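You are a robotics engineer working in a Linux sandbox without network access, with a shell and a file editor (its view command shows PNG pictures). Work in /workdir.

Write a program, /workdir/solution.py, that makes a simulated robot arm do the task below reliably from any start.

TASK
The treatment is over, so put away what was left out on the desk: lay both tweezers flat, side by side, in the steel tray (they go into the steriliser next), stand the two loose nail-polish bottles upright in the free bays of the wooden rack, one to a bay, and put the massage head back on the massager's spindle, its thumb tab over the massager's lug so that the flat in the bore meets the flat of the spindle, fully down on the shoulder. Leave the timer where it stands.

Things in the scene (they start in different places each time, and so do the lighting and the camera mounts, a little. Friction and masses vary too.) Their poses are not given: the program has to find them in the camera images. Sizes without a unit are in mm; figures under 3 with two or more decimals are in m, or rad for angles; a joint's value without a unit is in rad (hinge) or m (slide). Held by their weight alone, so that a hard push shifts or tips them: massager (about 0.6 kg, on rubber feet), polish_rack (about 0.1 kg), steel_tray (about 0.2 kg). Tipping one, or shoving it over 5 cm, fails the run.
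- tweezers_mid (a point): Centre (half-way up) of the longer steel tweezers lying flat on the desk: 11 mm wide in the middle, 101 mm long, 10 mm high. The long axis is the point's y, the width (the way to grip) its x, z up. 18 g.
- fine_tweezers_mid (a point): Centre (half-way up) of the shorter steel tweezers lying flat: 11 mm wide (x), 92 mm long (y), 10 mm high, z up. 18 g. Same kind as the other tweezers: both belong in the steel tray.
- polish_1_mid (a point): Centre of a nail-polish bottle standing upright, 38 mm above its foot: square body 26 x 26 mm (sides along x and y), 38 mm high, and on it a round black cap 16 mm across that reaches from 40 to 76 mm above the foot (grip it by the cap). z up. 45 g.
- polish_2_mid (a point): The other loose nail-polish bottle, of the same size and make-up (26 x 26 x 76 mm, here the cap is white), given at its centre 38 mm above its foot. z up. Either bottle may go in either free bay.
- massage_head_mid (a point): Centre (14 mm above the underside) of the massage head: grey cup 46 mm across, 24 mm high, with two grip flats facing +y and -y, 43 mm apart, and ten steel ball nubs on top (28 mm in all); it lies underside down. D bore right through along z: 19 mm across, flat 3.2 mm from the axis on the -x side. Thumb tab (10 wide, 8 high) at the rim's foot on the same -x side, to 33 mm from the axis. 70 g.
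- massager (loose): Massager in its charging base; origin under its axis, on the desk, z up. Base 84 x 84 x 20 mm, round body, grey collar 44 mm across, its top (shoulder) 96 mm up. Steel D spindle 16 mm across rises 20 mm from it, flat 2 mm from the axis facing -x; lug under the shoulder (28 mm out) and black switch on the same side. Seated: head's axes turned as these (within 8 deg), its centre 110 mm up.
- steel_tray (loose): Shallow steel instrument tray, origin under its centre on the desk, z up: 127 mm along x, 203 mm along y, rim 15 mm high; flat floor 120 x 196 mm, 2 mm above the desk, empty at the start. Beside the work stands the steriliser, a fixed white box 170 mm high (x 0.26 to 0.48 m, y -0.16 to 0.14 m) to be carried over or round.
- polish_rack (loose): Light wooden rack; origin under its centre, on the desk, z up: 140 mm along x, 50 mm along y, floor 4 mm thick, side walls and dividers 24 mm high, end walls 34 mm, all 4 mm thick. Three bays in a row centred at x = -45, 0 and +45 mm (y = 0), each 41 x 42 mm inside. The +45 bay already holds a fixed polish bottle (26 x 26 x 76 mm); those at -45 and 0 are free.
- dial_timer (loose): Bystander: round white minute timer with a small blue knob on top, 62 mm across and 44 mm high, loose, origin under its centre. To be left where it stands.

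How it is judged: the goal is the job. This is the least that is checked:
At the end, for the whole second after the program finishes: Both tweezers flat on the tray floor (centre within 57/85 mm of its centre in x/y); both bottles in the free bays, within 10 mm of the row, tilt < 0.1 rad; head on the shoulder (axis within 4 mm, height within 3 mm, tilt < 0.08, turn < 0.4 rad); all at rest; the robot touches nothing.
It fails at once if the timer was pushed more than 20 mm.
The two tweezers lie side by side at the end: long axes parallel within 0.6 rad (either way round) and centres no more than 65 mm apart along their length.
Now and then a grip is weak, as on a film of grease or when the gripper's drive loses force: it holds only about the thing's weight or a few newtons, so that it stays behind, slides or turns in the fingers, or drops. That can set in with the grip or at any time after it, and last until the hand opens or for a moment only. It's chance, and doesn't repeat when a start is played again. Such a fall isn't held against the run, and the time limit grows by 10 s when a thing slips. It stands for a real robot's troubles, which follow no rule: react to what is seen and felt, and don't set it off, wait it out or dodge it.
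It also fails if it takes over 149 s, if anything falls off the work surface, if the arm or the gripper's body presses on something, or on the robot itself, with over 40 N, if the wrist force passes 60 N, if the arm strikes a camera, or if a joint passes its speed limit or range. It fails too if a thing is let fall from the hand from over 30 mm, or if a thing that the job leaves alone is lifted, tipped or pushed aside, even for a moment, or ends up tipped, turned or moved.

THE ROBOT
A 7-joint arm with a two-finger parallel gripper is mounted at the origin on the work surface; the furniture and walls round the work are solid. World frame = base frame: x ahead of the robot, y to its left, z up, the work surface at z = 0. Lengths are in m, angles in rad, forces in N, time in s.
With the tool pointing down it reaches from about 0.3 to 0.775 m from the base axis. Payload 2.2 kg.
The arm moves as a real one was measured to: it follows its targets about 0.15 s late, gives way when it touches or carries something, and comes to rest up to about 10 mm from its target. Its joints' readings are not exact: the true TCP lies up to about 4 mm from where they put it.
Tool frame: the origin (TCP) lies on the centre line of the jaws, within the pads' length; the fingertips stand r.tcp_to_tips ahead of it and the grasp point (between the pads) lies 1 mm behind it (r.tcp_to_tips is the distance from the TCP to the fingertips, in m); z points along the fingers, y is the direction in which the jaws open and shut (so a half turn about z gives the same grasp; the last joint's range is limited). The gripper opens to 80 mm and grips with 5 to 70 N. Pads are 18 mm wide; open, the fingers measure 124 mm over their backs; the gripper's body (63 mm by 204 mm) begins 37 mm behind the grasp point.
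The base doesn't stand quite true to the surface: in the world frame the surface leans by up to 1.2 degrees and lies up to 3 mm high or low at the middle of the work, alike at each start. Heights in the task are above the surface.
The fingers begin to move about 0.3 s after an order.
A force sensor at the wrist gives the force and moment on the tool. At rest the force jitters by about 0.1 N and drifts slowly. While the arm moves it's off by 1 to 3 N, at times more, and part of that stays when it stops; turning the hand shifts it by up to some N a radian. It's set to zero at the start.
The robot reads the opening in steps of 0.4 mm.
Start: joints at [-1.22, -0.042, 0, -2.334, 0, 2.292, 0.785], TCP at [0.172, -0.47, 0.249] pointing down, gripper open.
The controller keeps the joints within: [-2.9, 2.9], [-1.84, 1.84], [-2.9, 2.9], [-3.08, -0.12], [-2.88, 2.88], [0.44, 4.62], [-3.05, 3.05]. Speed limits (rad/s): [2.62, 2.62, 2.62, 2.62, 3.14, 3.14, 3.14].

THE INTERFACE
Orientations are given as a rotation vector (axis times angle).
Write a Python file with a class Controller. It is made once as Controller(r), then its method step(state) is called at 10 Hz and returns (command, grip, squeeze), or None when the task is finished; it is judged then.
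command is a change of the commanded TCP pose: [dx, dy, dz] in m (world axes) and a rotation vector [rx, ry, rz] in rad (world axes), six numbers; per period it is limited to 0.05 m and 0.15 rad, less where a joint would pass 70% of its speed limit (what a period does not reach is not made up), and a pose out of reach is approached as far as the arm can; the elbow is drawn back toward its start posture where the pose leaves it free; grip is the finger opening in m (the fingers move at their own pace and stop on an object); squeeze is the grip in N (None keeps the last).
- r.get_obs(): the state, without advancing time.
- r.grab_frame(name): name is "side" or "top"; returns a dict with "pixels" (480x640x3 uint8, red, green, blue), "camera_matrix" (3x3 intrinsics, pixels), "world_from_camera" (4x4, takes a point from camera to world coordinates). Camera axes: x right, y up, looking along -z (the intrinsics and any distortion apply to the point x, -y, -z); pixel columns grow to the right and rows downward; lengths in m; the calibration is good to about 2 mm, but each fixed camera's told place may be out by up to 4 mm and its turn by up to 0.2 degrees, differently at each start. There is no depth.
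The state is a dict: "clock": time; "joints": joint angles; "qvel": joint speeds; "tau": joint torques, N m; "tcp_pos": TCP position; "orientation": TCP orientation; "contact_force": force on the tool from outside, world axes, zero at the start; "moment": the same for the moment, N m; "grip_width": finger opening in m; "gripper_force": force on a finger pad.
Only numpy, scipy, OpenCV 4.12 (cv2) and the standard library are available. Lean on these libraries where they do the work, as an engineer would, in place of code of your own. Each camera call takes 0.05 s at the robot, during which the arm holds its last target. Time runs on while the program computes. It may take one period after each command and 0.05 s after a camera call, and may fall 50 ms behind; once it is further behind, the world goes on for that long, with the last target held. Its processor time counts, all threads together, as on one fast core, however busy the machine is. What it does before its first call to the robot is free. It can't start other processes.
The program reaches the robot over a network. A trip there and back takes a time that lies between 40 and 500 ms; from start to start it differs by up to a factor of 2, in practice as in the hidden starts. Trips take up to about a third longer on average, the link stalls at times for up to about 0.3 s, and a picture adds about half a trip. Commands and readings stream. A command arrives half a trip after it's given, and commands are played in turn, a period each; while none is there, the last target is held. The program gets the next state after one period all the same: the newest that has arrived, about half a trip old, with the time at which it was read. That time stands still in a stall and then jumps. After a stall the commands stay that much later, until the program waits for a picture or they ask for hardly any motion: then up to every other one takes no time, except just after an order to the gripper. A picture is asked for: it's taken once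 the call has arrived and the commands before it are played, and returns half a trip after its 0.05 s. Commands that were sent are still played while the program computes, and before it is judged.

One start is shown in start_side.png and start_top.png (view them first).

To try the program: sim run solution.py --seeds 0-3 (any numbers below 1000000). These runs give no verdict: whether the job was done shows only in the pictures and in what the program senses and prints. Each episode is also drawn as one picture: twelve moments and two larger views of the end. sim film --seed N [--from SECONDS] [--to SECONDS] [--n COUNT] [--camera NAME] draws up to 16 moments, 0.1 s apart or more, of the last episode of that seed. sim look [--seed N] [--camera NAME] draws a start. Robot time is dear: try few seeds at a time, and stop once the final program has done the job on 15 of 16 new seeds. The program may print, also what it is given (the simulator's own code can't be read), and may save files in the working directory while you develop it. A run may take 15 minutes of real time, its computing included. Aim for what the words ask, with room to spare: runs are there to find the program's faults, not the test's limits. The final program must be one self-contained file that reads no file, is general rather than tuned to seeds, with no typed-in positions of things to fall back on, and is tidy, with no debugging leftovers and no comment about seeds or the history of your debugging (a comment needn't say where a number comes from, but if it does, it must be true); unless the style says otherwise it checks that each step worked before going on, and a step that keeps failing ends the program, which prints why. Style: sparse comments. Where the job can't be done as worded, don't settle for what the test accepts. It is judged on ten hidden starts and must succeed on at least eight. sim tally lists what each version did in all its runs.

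```bash
cd /workdir; ls -la; sim --help; nproc; python3 -V
```

View /workdir/start_side.png

View /workdir/start_top.png

```text
total 964
drwxr-xr-x  3 agent agent   4096 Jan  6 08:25 .
drwxr-xr-x 23 root  root    4096 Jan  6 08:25 ..
drwxr-xr-x  2 agent agent   4096 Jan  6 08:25 pics
-rw-r--r--  1 agent agent 486698 Jan  1  1970 start_side.png
-rw-r--r--  1 agent agent 484948 Jan  1  1970 start_top.png
usage: sim [-h] {run,look,film,tally} ...

positional arguments:
  {run,look,film,tally}

options:
  -h, --help            show this help message and exit
4
Python 3.13.15
```

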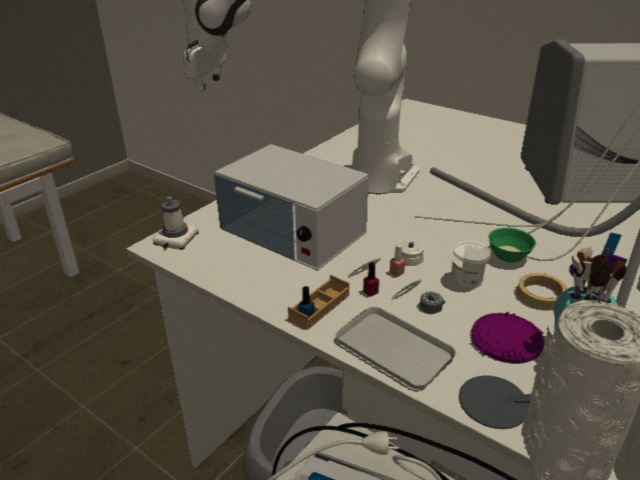

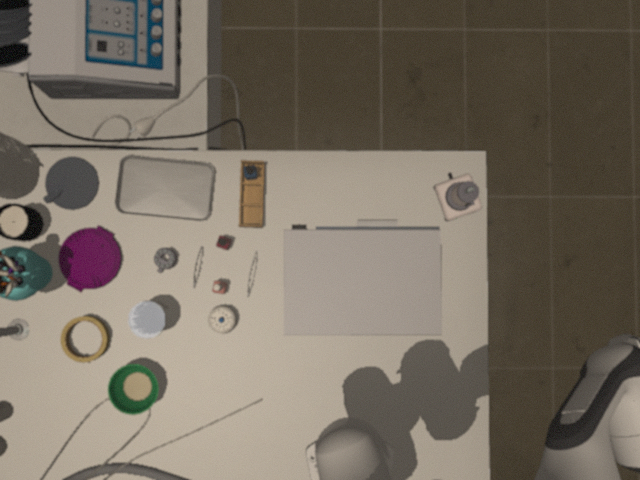

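```bash
cd /workdir; for c in run look film tally; do sim $c --help; done; ls pics; sim tally; python3 -c "import cv2,scipy,numpy;print(cv2.__version__,scipy.__version__,numpy.__version__)"; pip list 2>/dev/null
```

```bash
cd /workdir; sim look --seed 1; sim look --seed 2 --camera top; ls pics
```

```text
usage: sim run [-h] [--seeds SEEDS] [--film] program

positional arguments:
  program

options:
  -h, --help     show this help message and exit
  --seeds SEEDS
  --film
usage: sim look [-h] [--seed SEED] [--camera CAMERA]

options:
  -h, --help       show this help message and exit
  --seed SEED
  --camera CAMERA
usage: sim film [-h] [--seed SEED] [--from START] [--to STOP] [--n N]
                [--camera CAMERA]

options:
  -h, --help       show this help message and exit
  --seed SEED
  --from START
  --to STOP
  --n N
  --camera CAMERA
usage: sim tally [-h] [program]

positional arguments:
  program

options:
  -h, --help  show this help message and exit
no runs yet
4.12.0 1.16.1 2.3.5
```

```text
picture: /workdir/pics/look_1.png
picture: /workdir/pics/look_2.png
look_1.png
look_2.png
```

View /workdir/pics/look_1.png

View /workdir/pics/look_2.png

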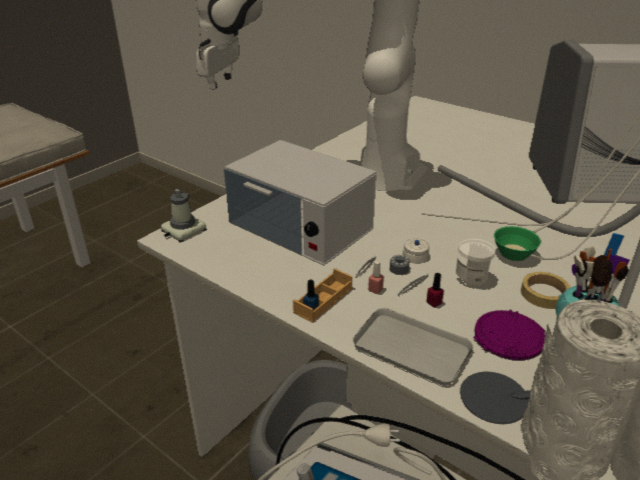

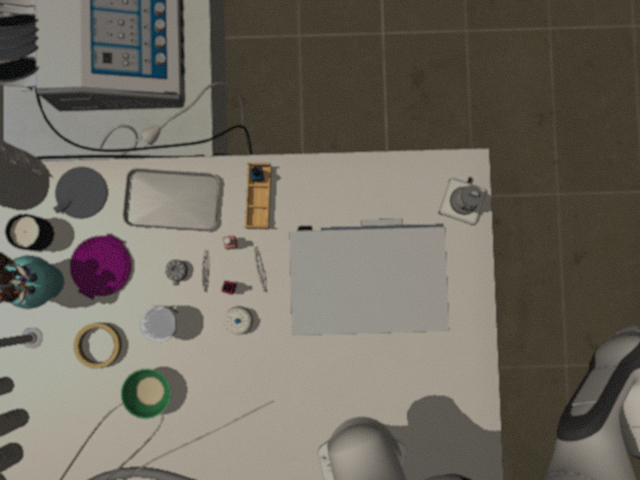

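```bash
cd /workdir; mkdir -p dev data; cat > dev/cap.py <<'E'
import numpy as np, pickle, time, os, glob
class Controller:
    def __init__(s, r):
        s.r=r
        print([a for a in dir(r) if not a.startswith('_')], r.tcp_to_tips)
        o=r.get_obs(); print(o)
        d={'obs':o,'top':[],'side':[]}
        for k in range(3):
            for n in ('top','side'):
                d[n].append(r.grab_frame(n))
        print(r.get_obs()['clock'])
        print({k:v for k,v in d['top'][0].items() if k!='pixels'})
        print({k:v for k,v in d['side'][0].items() if k!='pixels'})
        n=len(glob.glob('/workdir/data/cap*.pkl'))
        pickle.dump(d,open('/workdir/data/cap_%d_%d.pkl'%(time.time()*1000,os.getpid()),'wb'))
    def step(s,st): return None
E
sim run dev/cap.py --seeds 0; ls data pics
```

```text
seed 0: ran (2.34 s)
  peaks (forces smoothed over 0.04 s; joint_speed as a share of its limit): {'wrist_N': 0.04, 'joint_speed': 0.0}
  printed:
    ['Unreachable', 'get_obs', 'grab_frame', 'tcp_to_tips'] 0.008
    {'clock': 0.0, 'joints': array([-1.22010897e+00, -4.26298742e-02,  1.17143293e-04, -2.33730030e+00,
           -1.34771322e-08,  2.29222432e+00,  7.85416854e-01]), 'qvel': array([-0.00325538, -0.00202265, -0.00259016, -0.00095652,  0.00138011,
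            0.00523277,  0.00073558]), 'tau': array([  0.21317717, -27.14121438,   0.18267505,  21.27889912,
             0.46744999,   2.44961001,   0.04063745]), 'tcp_pos': array([ 0.17141065, -0.46841271,  0.24830671]), 'orientation': array([-2.57384311,  1.79893007,  0.00315249]), 'contact_force': array([0., 0., 0.]), 'moment': array([-0.00160423, -0.00103768, -0.00241302]), 'gripper_force': 0.0, 'grip_width': 0.080514}
    1.0083
    {'camera_matrix': array([[638.67980646,   0.        , 312.21323606],
           [  0.        , 638.67980646, 257.92047273],
           [  0.        ,   0.        ,   1.        ]]), 'world_from_camera': array([[ 0.00414206,  0.99871051, -0.05059797,  0.36562165],
           [-0.99993445,  0.00467663,  0.01045136,  0.12219259],
           [ 0.01067451,  0.05055136,  0.99866442,  1.36531724],
           [ 0.        ,  0.        ,  0.        ,  1.        ]])}
    {'camera_matrix': array([[581.62147953,   0.        , 314.06186797],
           [  0.        , 581.62147953, 234.45180469],
           [  0.        ,   0.        ,   1.        ]]), 'world_from_camera': array([[-0.62582183, -0.41085888,  0.66297965,  1.28891174],
           [ 0.77979959, -0.31203066,  0.54272411,  0.79411367],
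           [-0.01611305,  0.85663986,  0.51566319,  0.73809175],
           [ 0.        ,  0.        ,  0.        ,  1.        ]])}
1 run
data:
cap_1799223999451_932.pkl

pics:
look_1.png
look_2.png
```

```bash
cd /workdir; mv data/cap_*.pkl data/s0.pkl; sed -i '/print/d' dev/cap.py; sed -i 's/^        d={/        o=r.get_obs()\n        d={/' dev/cap.py; cat dev/cap.py; time (for s in $(seq 1 19); do sim run dev/cap.py --seeds $s | head -1; mv data/cap_*.pkl data/s$s.pkl; done); ls pics
```

```text
import numpy as np, pickle, time, os, glob
class Controller:
    def __init__(s, r):
        s.r=r
        o=r.get_obs()
        d={'obs':o,'top':[],'side':[]}
        for k in range(3):
            for n in ('top','side'):
                d[n].append(r.grab_frame(n))
        n=len(glob.glob('/workdir/data/cap*.pkl'))
        pickle.dump(d,open('/workdir/data/cap_%d_%d.pkl'%(time.time()*1000,os.getpid()),'wb'))
    def step(s,st): return None
seed 1: ran (2.28 s)
seed 2: ran (2.69 s)
seed 3: ran (2.41 s)
seed 4: ran (2.52 s)
seed 5: ran (2.45 s)
seed 6: ran (2.28 s)
seed 7: ran (2.57 s)
seed 8: ran (2.21 s)
seed 9: ran (2.59 s)
seed 10: ran (2.27 s)
seed 11: ran (2.32 s)
seed 12: ran (2.29 s)
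seed 13: ran (2.37 s)
seed 14: ran (2.71 s)
seed 15: ran (2.37 s)
seed 16: ran (2.63 s)
seed 17: ran (2.19 s)
seed 18: ran (2.5 s)
seed 19: ran (2.34 s)
look_1.png
look_2.png

real	1m41.394s
user	0m0.545s
sys	0m0.163s
```

```bash
cd /workdir; cat > dev/u.py <<'E'
import numpy as np, pickle, cv2
def load(s): return pickle.load(open(f'/workdir/data/s{s}.pkl','rb'))
def avg(fs): return np.mean([f['pixels'] for f in fs],0).astype(np.float32)
def proj(f,P):
    T=f['world_from_camera'];K=f['camera_matrix']
    c=(np.asarray(P,float)-T[:3,3])@T[:3,:3]
    c=c*[1,-1,-1]
    return c[...,:2]/c[...,2:]*K[0,0]+K[:2,2]
def ortho(f,img,x0,x1,y0,y1,z=0,res=.0005):
    xs=np.arange(x1,x0,-res);ys=np.arange(y1,y0,-res)
    X,Y=np.meshgrid(xs,ys,indexing='ij')
    uv=proj(f,np.stack([X,Y,X*0+z],-1)).astype(np.float32)
    return cv2.remap(img,uv[...,0],uv[...,1],cv2.INTER_CUBIC)
def save(n,im): cv2.imwrite(f'/workdir/pics/{n}.png',np.clip(im,0,255).astype(np.uint8)[...,::-1])
def grid(ims,c):
    ims=list(ims)
    while len(ims)%c: ims.append(ims[0]*0)
    return np.vstack([np.hstack(ims[i:i+c]) for i in range(0,len(ims),c)])
def crop(f,img,P,h,sc):
    u,v=proj(f,P)
    M=np.array([[sc,0,h*sc-u*sc],[0,sc,h*sc-v*sc]])
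    return cv2.warpAffine(img,M,(2*h*sc,2*h*sc),flags=cv2.INTER_CUBIC)
E
cd dev; python3 -c "
from u import *
ims=[]
for s in range(20):
    d=load(s);ims.append(ortho(d['top'][0],avg(d['top']),.22,.68,.12,.58,res=.0012))
save('a',grid(ims,5))
d=load(0);save('b',ortho(d['top'][0],avg(d['top']),.2,.7,-.32,.62,res=.0006))
print(np.std(d['top'][0]['pixels'].astype(float)-d['top'][1]['pixels']))
for s in range(20):
    d=load(s);print(d['top'][0]['world_from_camera'][:3,3].round(3),d['side'][0]['world_from_camera'][:3,3].round(3),d['top'][0]['camera_matrix'][:2].ravel().round(1),d['obs']['tcp_pos'].round(4))
"
```

View /workdir/pics/a.png

View /workdir/pics/b.png

```text
3.5090332395172745
[0.366 0.122 1.365] [1.289 0.794 0.738] [638.7   0.  312.2   0.  638.7 257.9] [ 0.1714 -0.4684  0.2483]
[0.368 0.111 1.363] [1.307 0.8   0.761] [638.7   0.  312.2   0.  638.7 257.9] [ 0.1714 -0.4684  0.2483]
[0.353 0.104 1.389] [1.311 0.793 0.756] [638.7   0.  312.2   0.  638.7 257.9] [ 0.1714 -0.4684  0.2483]
[0.368 0.104 1.385] [1.289 0.79  0.752] [638.7   0.  312.2   0.  638.7 257.9] [ 0.1714 -0.4684  0.2483]
[0.37  0.109 1.36 ] [1.296 0.801 0.761] [638.7   0.  312.2   0.  638.7 257.9] [ 0.1714 -0.4684  0.2483]
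[0.344 0.11  1.39 ] [1.319 0.789 0.746] [638.7   0.  312.2   0.  638.7 257.9] [ 0.1714 -0.4684  0.2483]
[0.352 0.091 1.389] [1.293 0.787 0.761] [638.7   0.  312.2   0.  638.7 257.9] [ 0.1714 -0.4684  0.2483]
[0.37  0.121 1.359] [1.291 0.774 0.731] [638.7   0.  312.2   0.  638.7 257.9] [ 0.1714 -0.4684  0.2483]
[0.342 0.117 1.379] [1.318 0.803 0.753] [638.7   0.  312.2   0.  638.7 257.9] [ 0.1714 -0.4684  0.2483]
[0.34  0.104 1.386] [1.308 0.774 0.746] [638.7   0.  312.2   0.  638.7 257.9] [ 0.1714 -0.4684  0.2483]
[0.356 0.108 1.393] [1.304 0.813 0.736] [638.7   0.  312.2   0.  638.7 257.9] [ 0.1714 -0.4684  0.2483]
[0.345 0.108 1.36 ] [1.293 0.792 0.741] [638.7   0.  312.2   0.  638.7 257.9] [ 0.1714 -0.4684  0.2483]
[0.349 0.102 1.392] [1.313 0.782 0.756] [638.7   0.  312.2   0.  638.7 257.9] [ 0.1714 -0.4684  0.2483]
[0.367 0.095 1.368] [1.316 0.776 0.741] [638.7   0.  312.2   0.  638.7 257.9] [ 0.1714 -0.4684  0.2483]
[0.343 0.104 1.36 ] [1.322 0.808 0.742] [638.7   0.  312.2   0.  638.7 257.9] [ 0.1714 -0.4684  0.2483]
[0.346 0.094 1.358] [1.322 0.776 0.755] [638.7   0.  312.2   0.  638.7 257.9] [ 0.1714 -0.4684  0.2483]
[0.342 0.105 1.39 ] [1.323 0.786 0.755] [638.7   0.  312.2   0.  638.7 257.9] [ 0.1714 -0.4684  0.2483]
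[0.365 0.117 1.358] [1.3   0.774 0.756] [638.7   0.  312.2   0.  638.7 257.9] [ 0.1714 -0.4684  0.2483]
[0.338 0.098 1.387] [1.295 0.791 0.771] [638.7   0.  312.2   0.  638.7 257.9] [ 0.1714 -0.4684  0.2483]
[0.348 0.1   1.389] [1.296 0.808 0.741] [638.7   0.  312.2   0.  638.7 257.9] [ 0.1714 -0.4684  0.2483]
```

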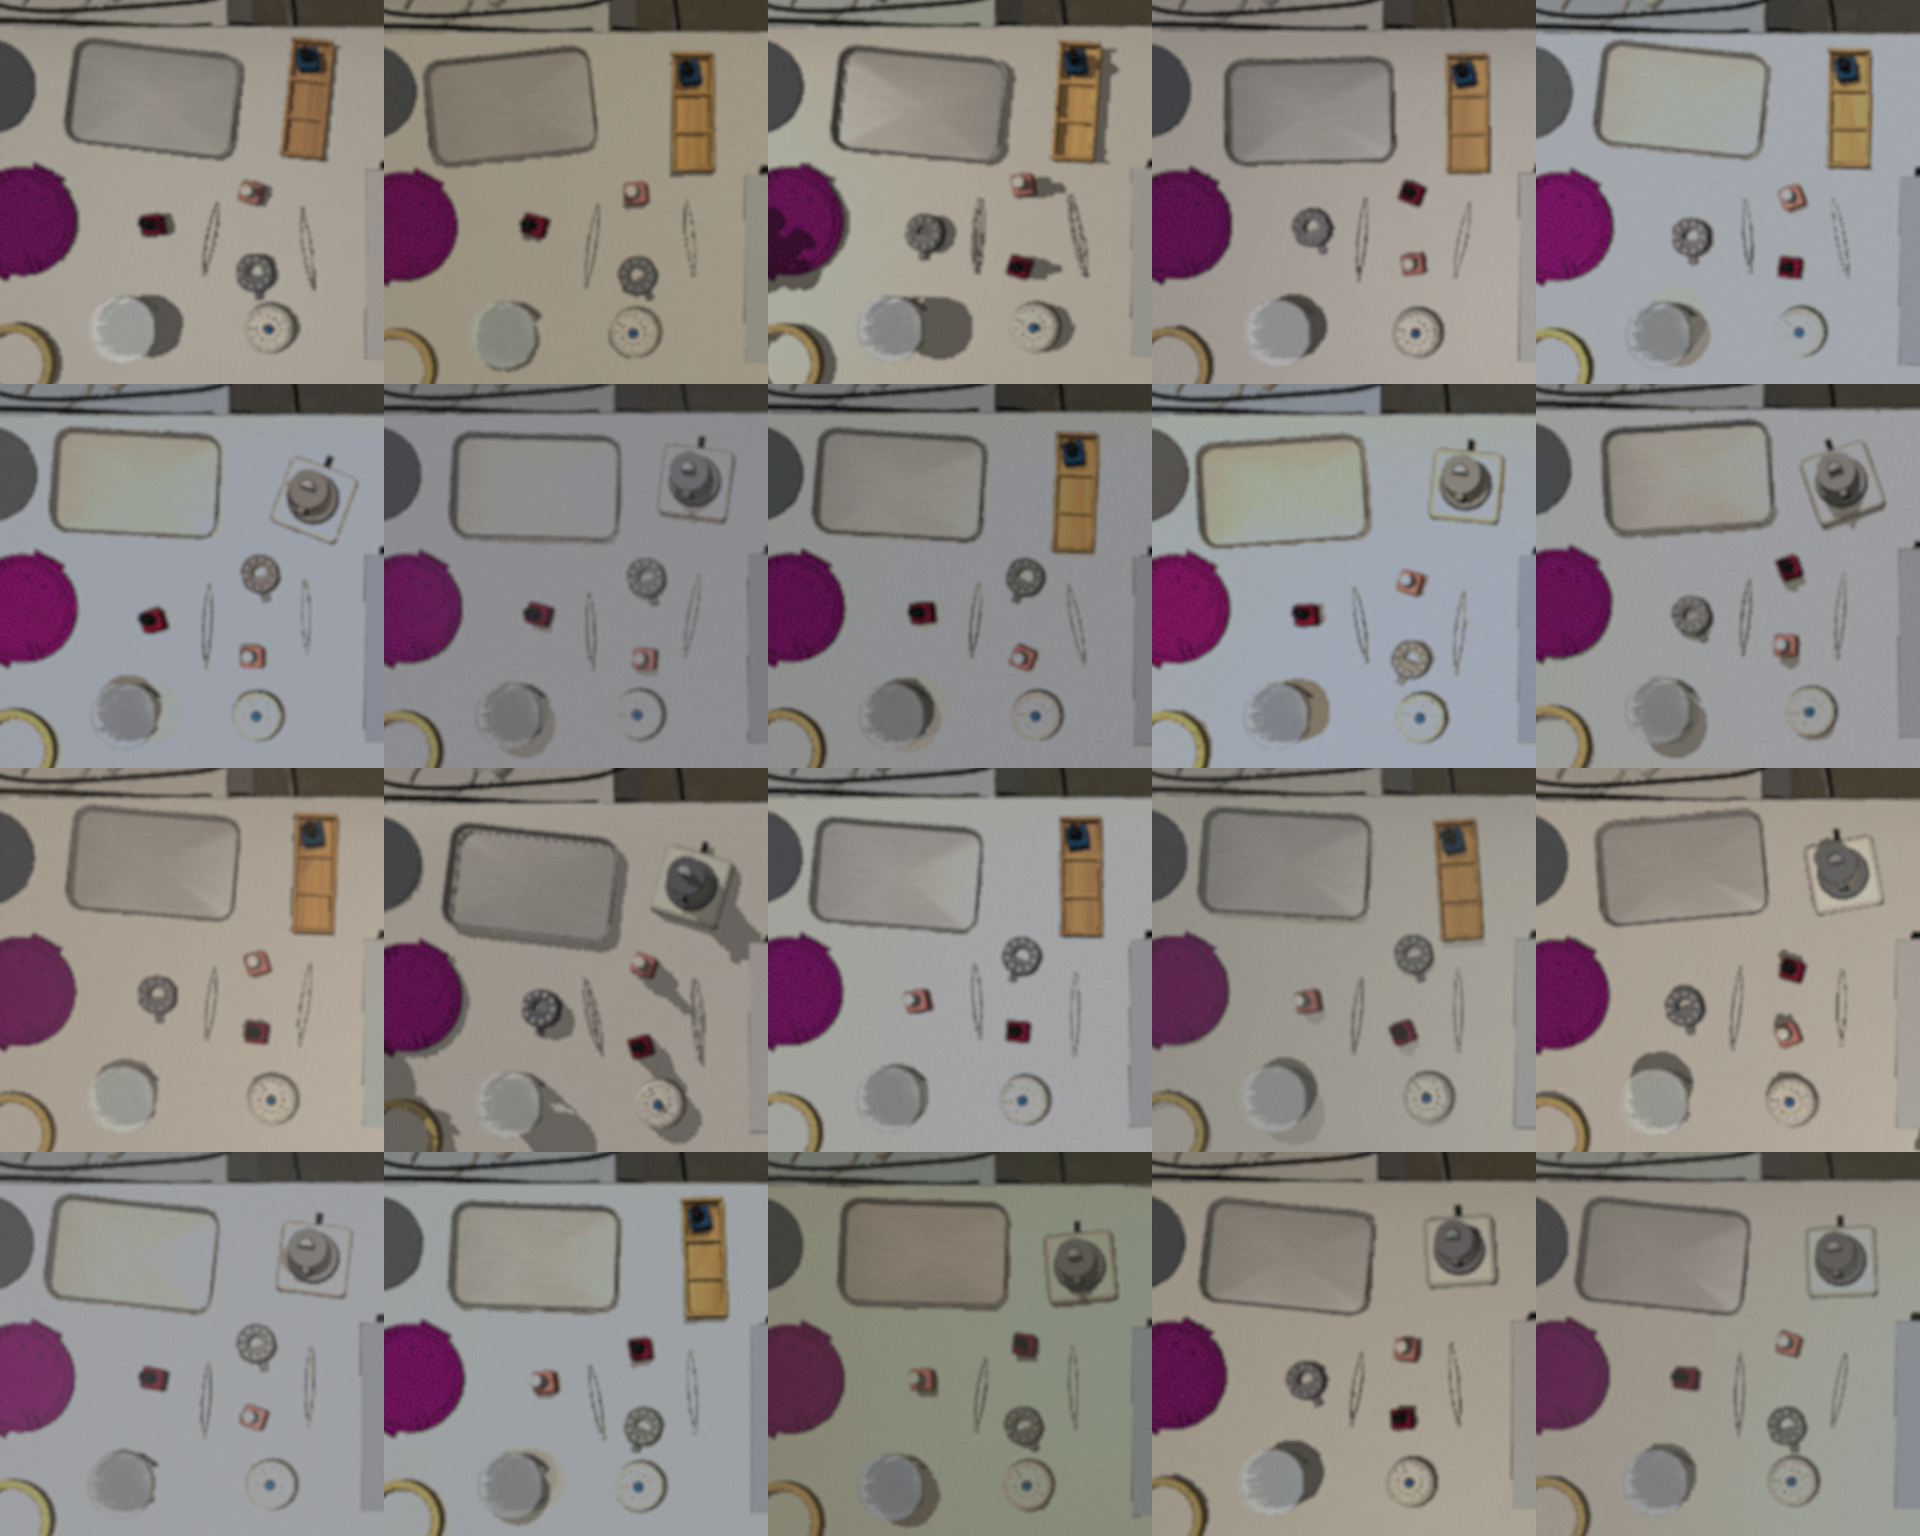

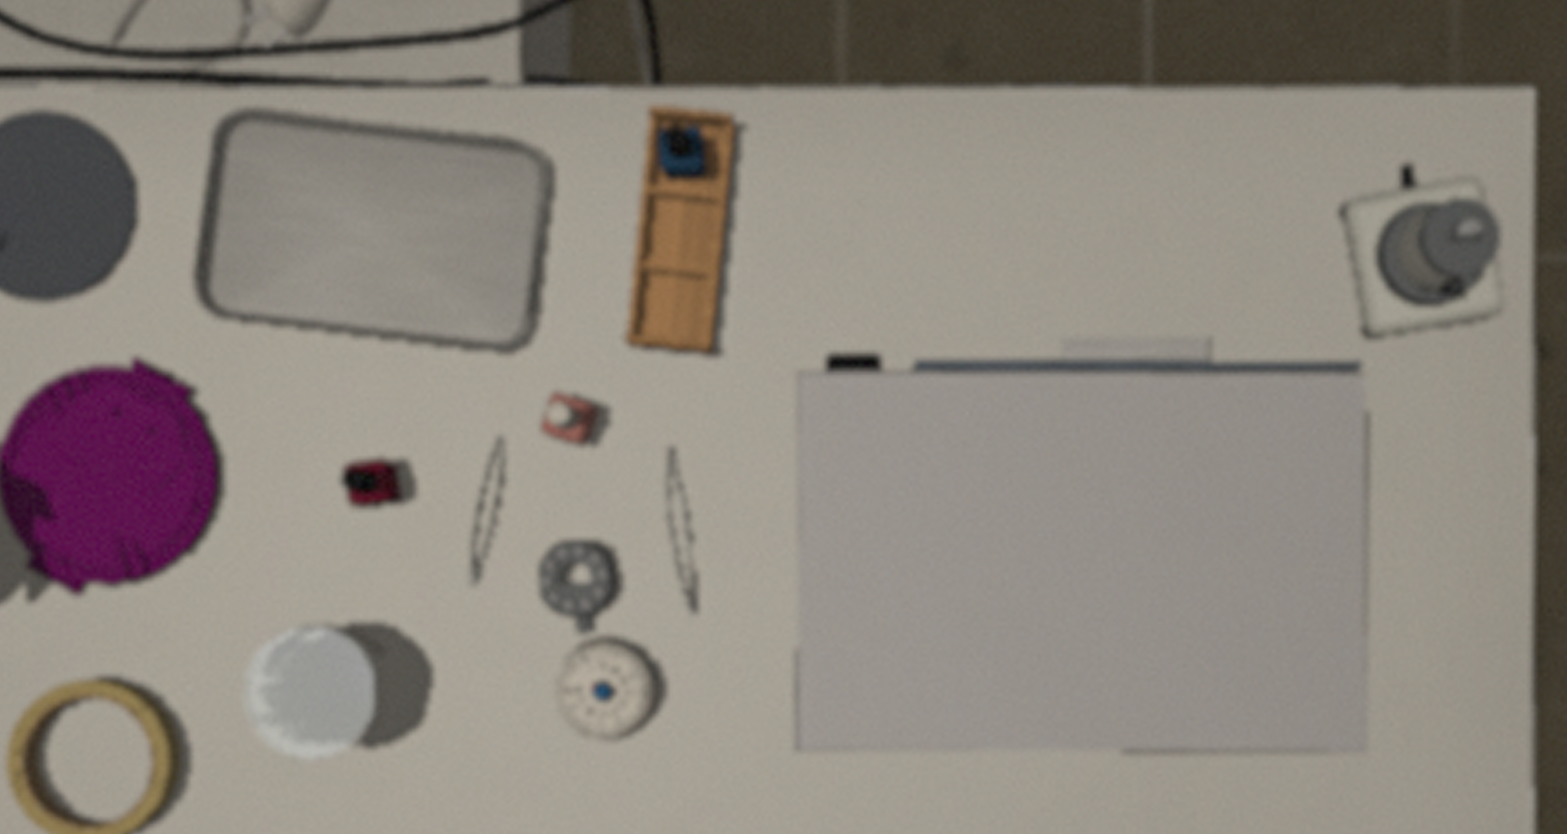

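```bash
cd /workdir/dev; python3 -c "
from u import *
ims=[];im2=[];im3=[]
for s in range(20):
    d=load(s);ims.append(ortho(d['top'][0],avg(d['top']),.45,.68,-.30,-.07,res=.0006))
    im2.append(crop(d['side'][0],avg(d['side']),[.56,-.2,.05],38,5))
    if s in (0,2,5,6,11,17): im3.append(crop(d['side'][0],avg(d['side']),[.48,.29,.03],80,4))
save('a',grid(ims,5)*1.3);save('b',grid(im2,5)*1.3);save('c',grid(im3,3)*1.3)
"
```

View /workdir/pics/a.png

View /workdir/pics/b.png

View /workdir/pics/c.png

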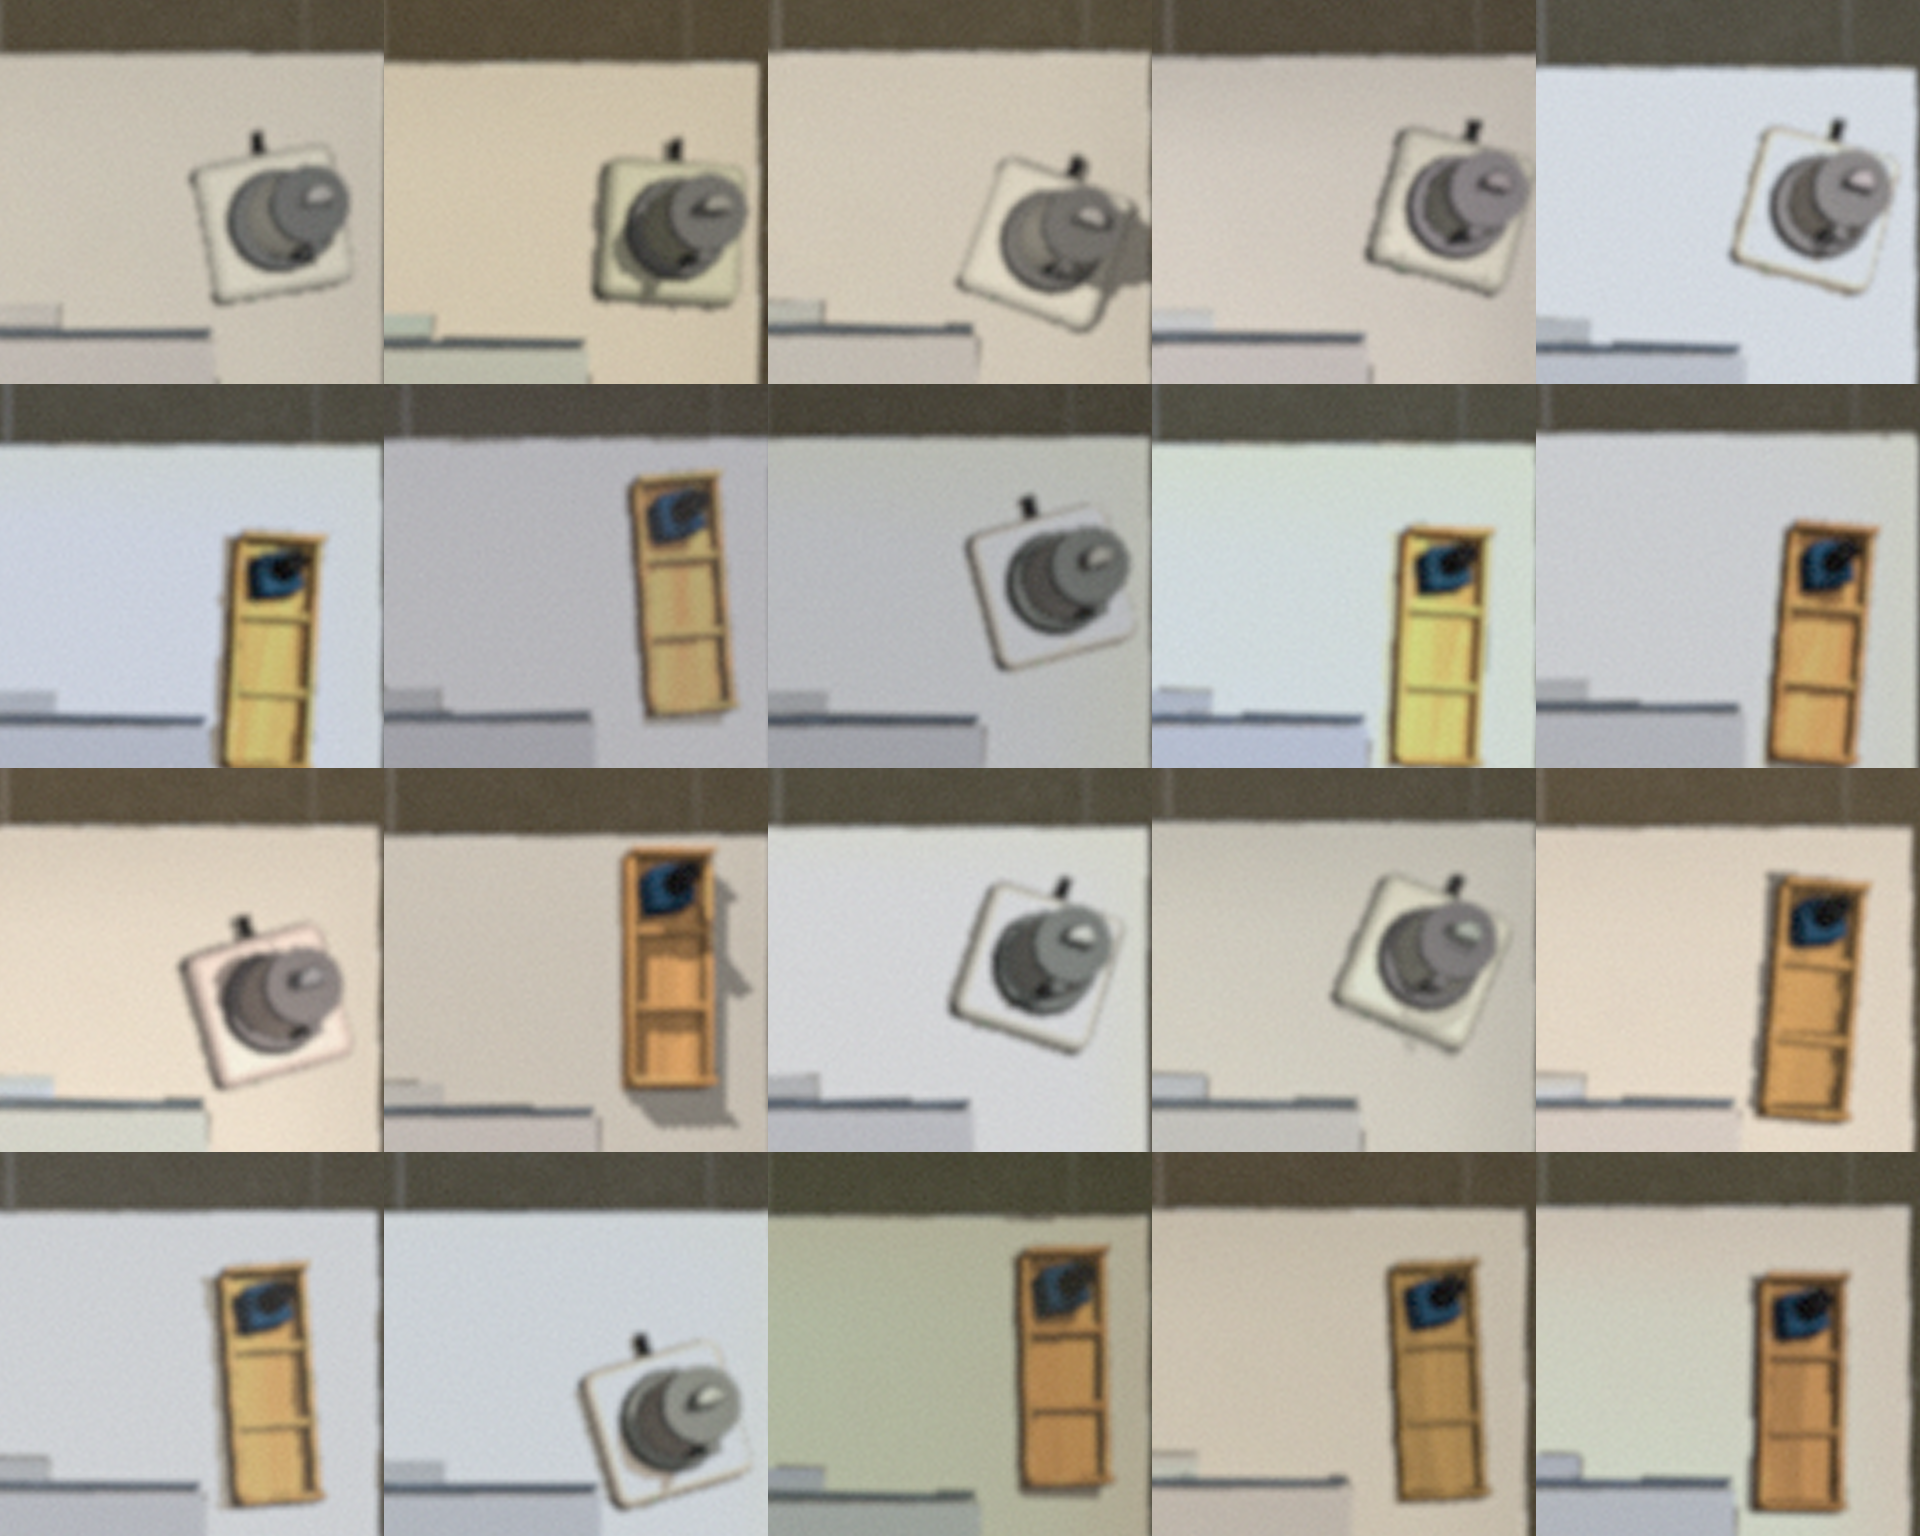

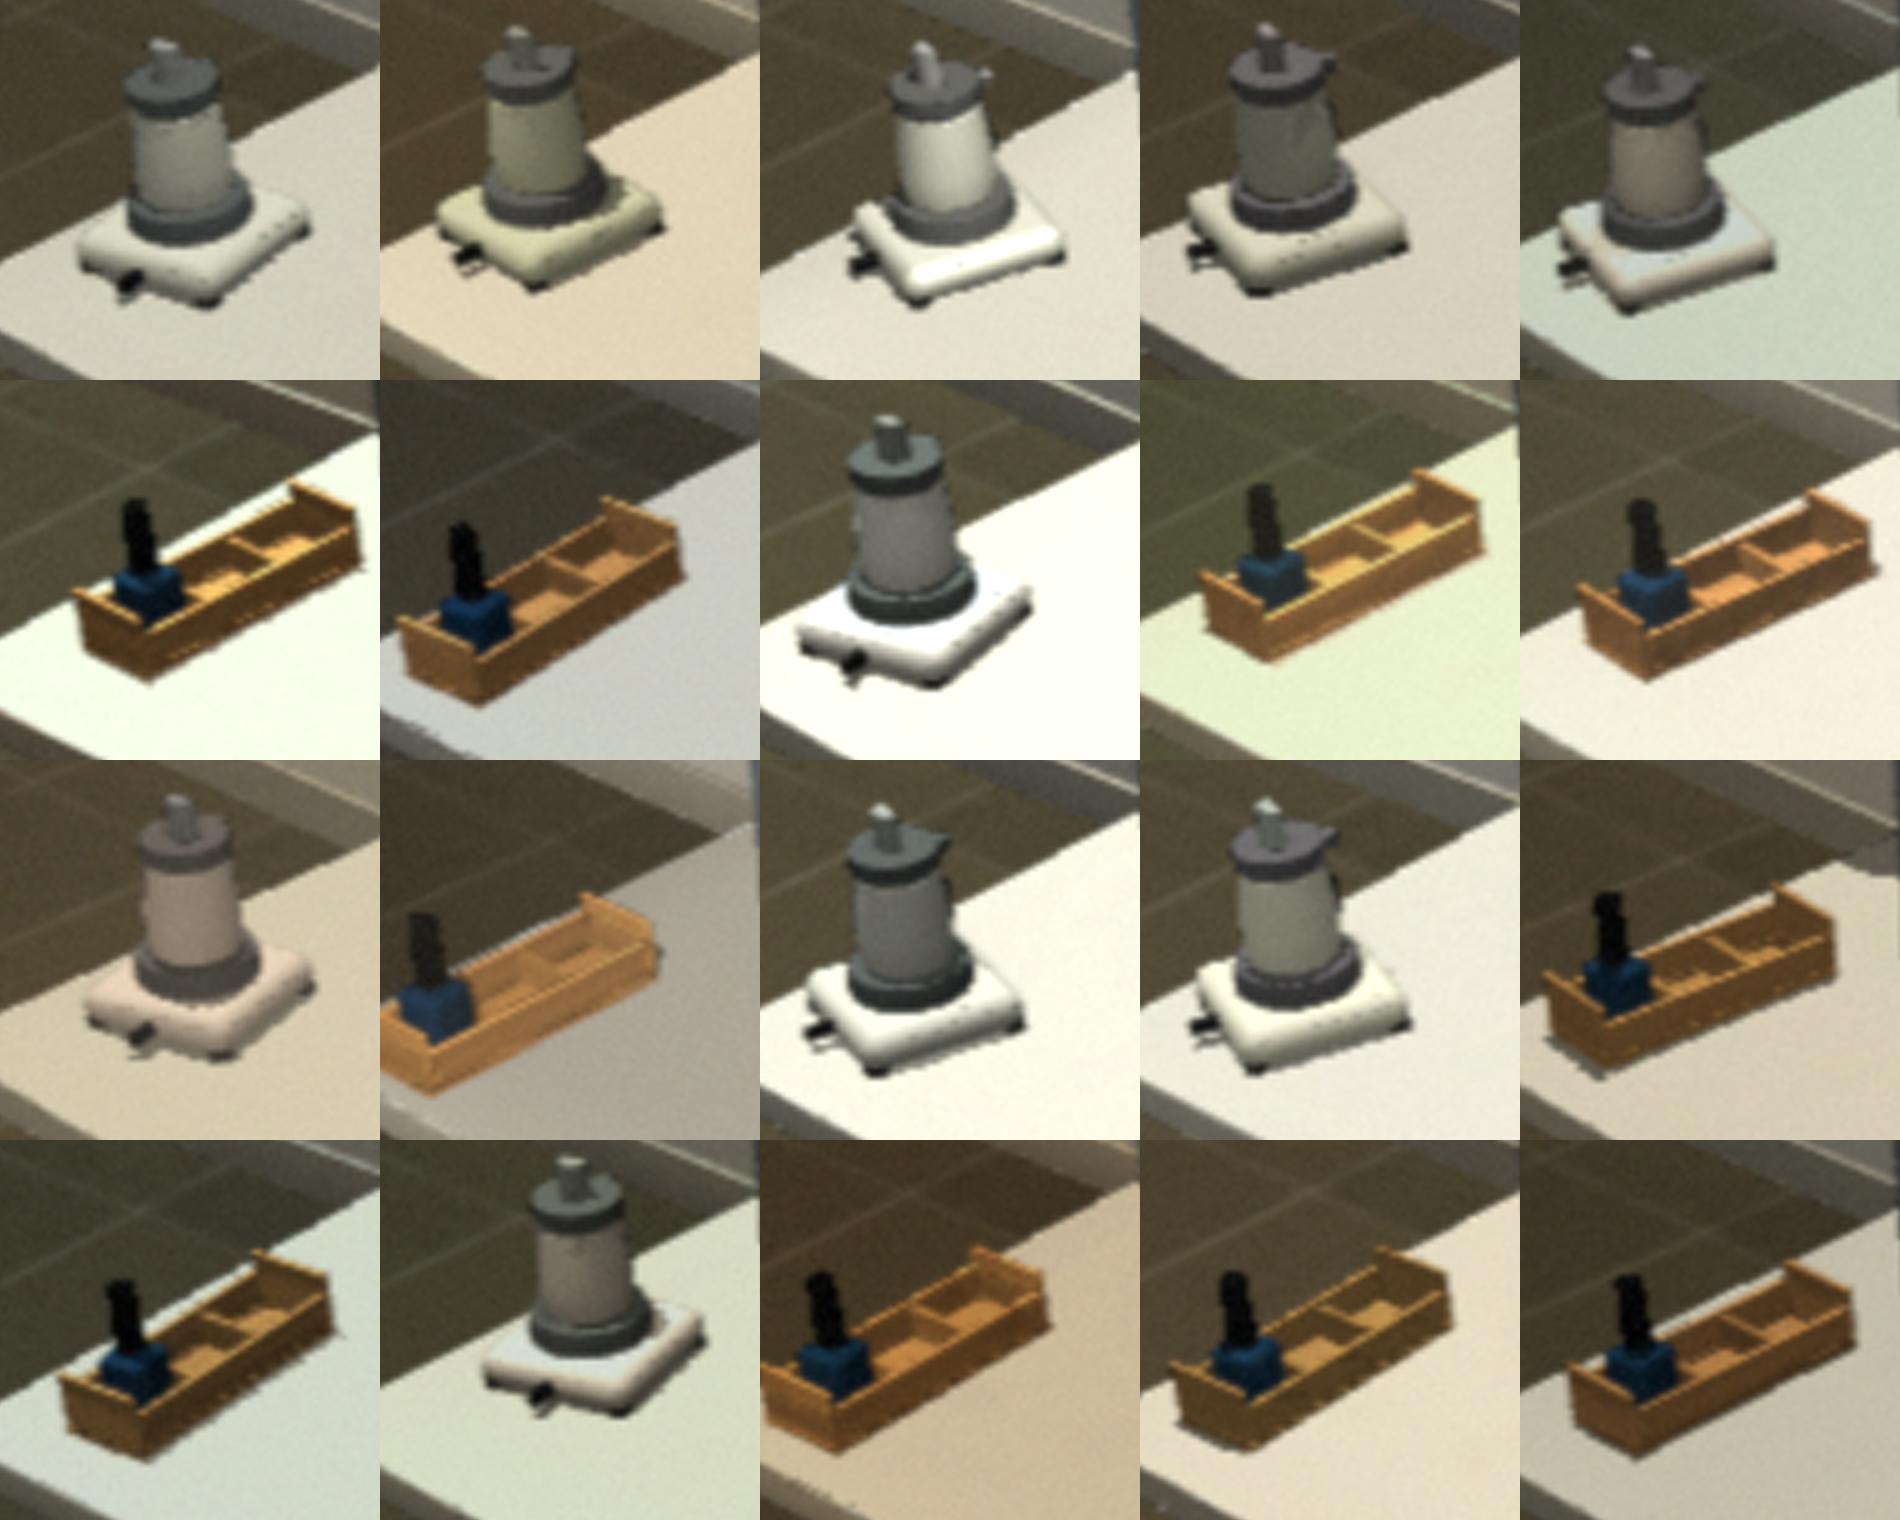

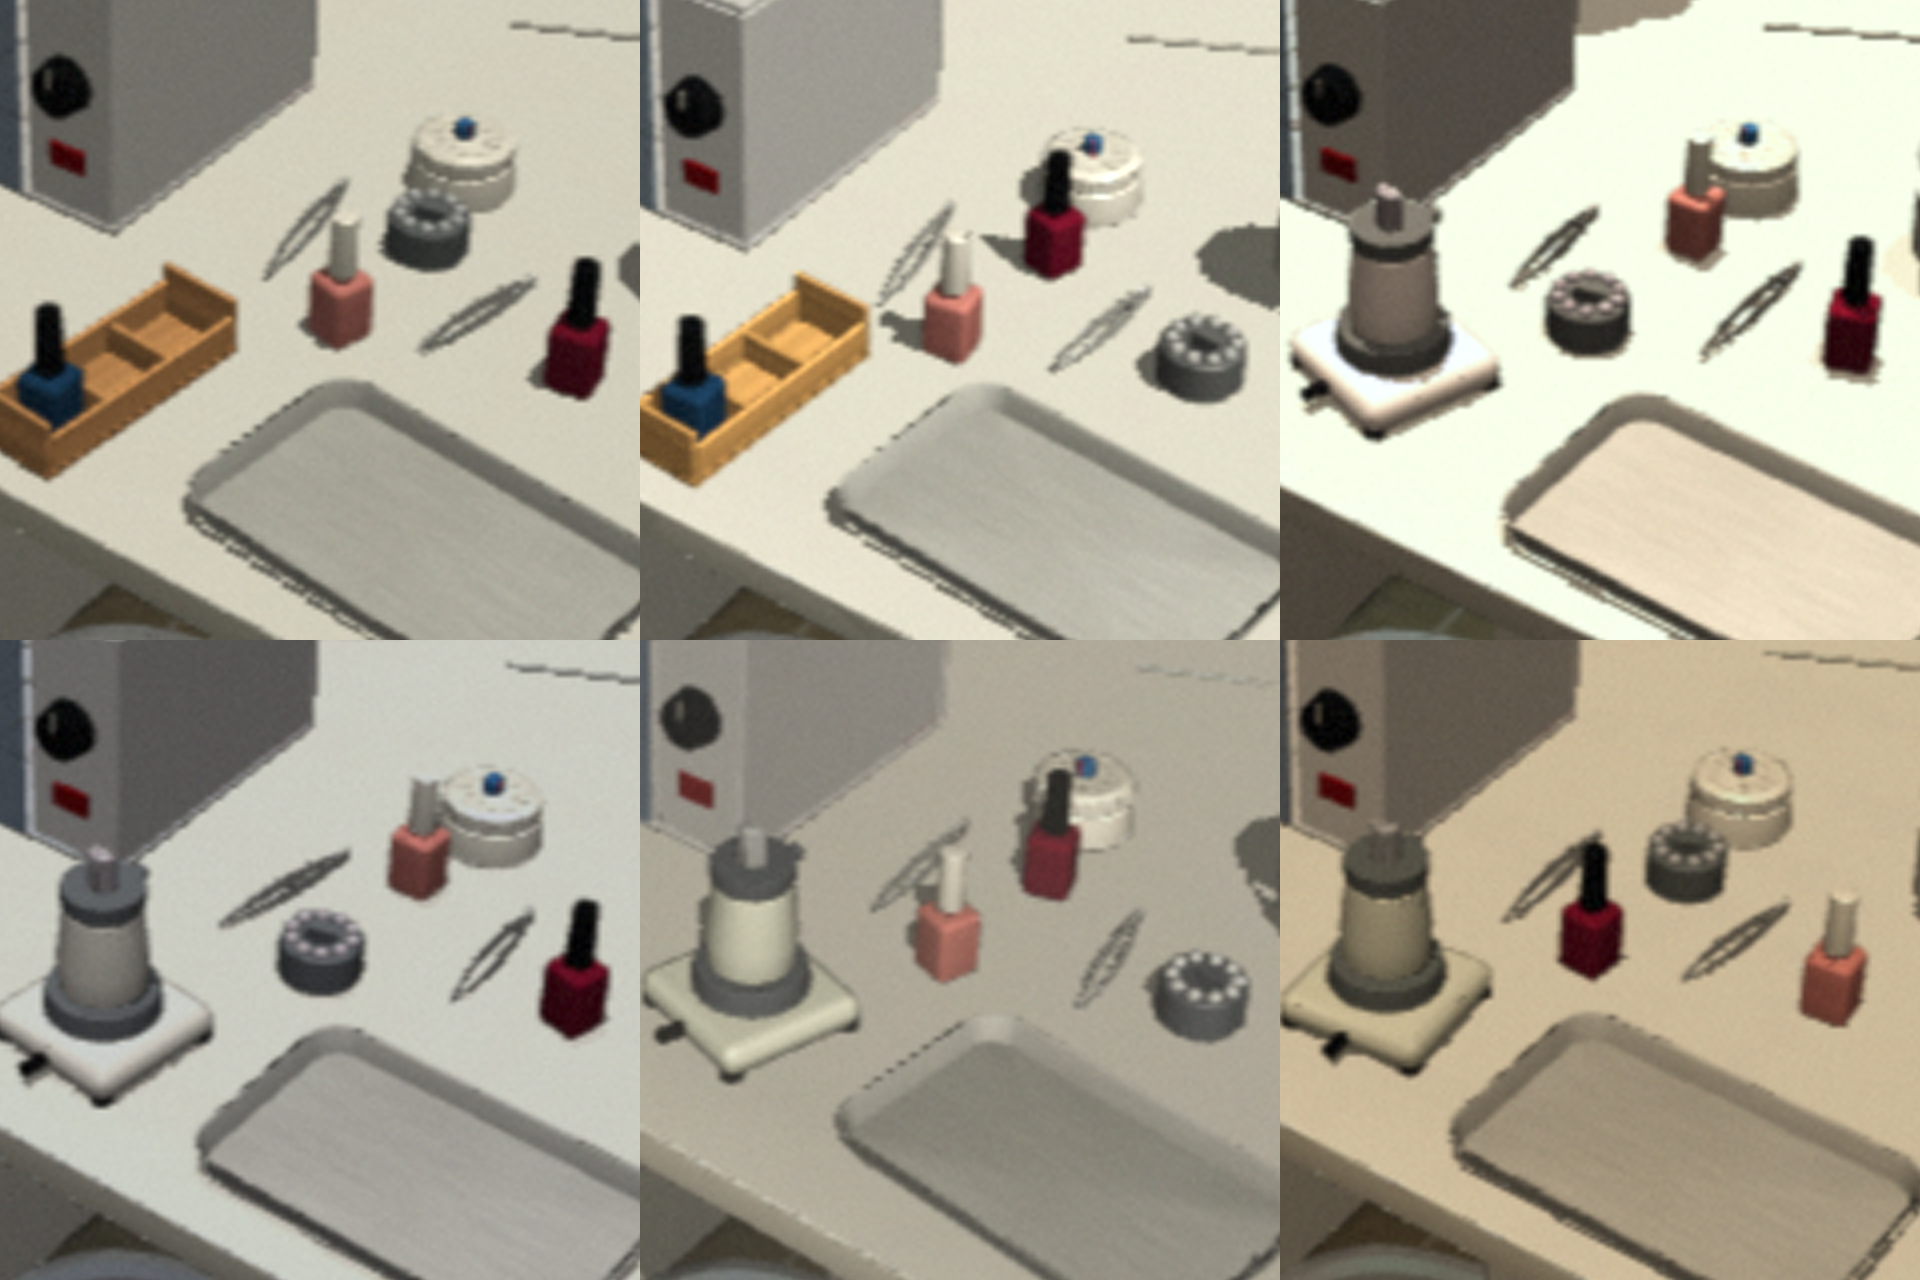

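```bash
cd /workdir; cat > dev/exp1.py <<'E'
import numpy as np, pickle, time, os
from scipy.spatial.transform import Rotation as R
def down(yaw,pitch=0): return R.from_euler('z',yaw)*R.from_euler('y',pitch)*R.from_euler('x',np.pi)
class Controller:
    def __init__(s, r):
        s.r=r; s.st=r.get_obs(); s.p=s.st['tcp_pos'].copy(); s.R=R.from_rotvec(s.st['orientation'])
        s.g=.08; s.log=[]; s.pics=[]; s.tag=''; s.gen=s.run()
    def step(s,st):
        s.st=st
        try: p,Rr=next(s.gen)
        except StopIteration:
            pickle.dump((s.log,s.pics),open('/workdir/data/exp1.pkl','wb')); return None
        c=np.r_[p-s.p,(Rr*s.R.inv()).as_rotvec()]; s.p=np.array(p,float); s.R=Rr
        s.log.append((s.tag,st,s.p.copy(),s.R.as_rotvec(),s.g))
        return c,s.g,20
    def move(s,p,Rr=None,T=2):
        p0=s.p.copy();R0=s.R;Rr=R0 if Rr is None else Rr;w=(Rr*R0.inv()).as_rotvec();n=int(T*10)
        for i in range(1,n+1):
            a=.5-.5*np.cos(np.pi*i/n)
            yield p0+a*(np.array(p)-p0),R.from_rotvec(a*w)*R0
    def wait(s,T):
        for i in range(int(T*10)): yield s.p,s.R
    def pic(s): s.pics.append((s.tag,s.r.grab_frame('top'),s.r.grab_frame('side'),s.r.get_obs()))
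    def touch(s):
        f0=s.st['contact_force'][2]; s.tag='touch'
        for i in range(100):
            yield s.p-[0,0,.001],s.R
            if s.st['contact_force'][2]-f0>7: break
        yield from s.wait(.8)
        print(s.st['tcp_pos'],s.p,s.st['contact_force'])
        s.tag='up'
        yield from s.move(s.p+[0,0,.03],T=1)
    def run(s):
        s.pic()
        s.tag='a';yield from s.move([.57,-.1,.27],down(0),2.5);yield from s.wait(1);s.pic()
        s.tag='b';yield from s.move([.59,-.05,.08],down(0),1.5);yield from s.wait(1.2);s.pic()
        s.g=0;yield from s.wait(1.5);s.pic()
        s.tag='steps'
        for d in ([.002,0,0],[.002,0,0],[-.002,0,0],[-.002,0,0],[0,.002,0],[0,.002,0],[0,-.002,0],[0,-.002,0]):
            yield s.p+d,s.R
            yield from s.wait(.7)
        s.tag='c';yield from s.move([.59,-.1,.03],T=1);yield from s.wait(.5)
        yield from s.touch()
        s.tag='c';yield from s.move([.59,.08,.03],T=1.5);yield from s.wait(.5)
        yield from s.touch()
        s.tag='d';yield from s.move([.57,.08,.22],T=1.2)
        yield from s.move([.49,.44,.2],T=1.8);yield from s.move([.485,.44,.13],T=.8);yield from s.wait(.8);s.pic()
        s.g=.05;yield from s.wait(1.2);s.pic()
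        yield from s.move([.45,.35,.16],down(.55),T=1.2);yield from s.wait(.8);s.pic()
        yield from s.move([.45,.35,.16],down(1.57),T=1.2);yield from s.wait(.8);s.pic()
        yield from s.move([.45,.35,.16],down(0,.5),T=2);yield from s.wait(.8);s.pic()
E
sim run dev/exp1.py --seeds 0; ls pics
```

```text
seed 0: ran (45.54 s)
  peaks (forces smoothed over 0.04 s; joint_speed as a share of its limit): {'wrist_N': 11.23, 'joint_speed': 0.4}
  printed:
    [ 0.58280921 -0.10021647  0.00840889] [ 0.59  -0.1   -0.004] [-6.43410883 -0.10159384  9.5082111 ]
    [0.58274117 0.07723406 0.00678587] [ 0.59   0.08  -0.007] [-6.0790387  -1.21344339 10.34809668]
seed 0 drawn, picture: /workdir/pics/film_21_0.png
1 run
a.png
b.png
c.png
film_21_0.png
look_1.png
look_2.png
```

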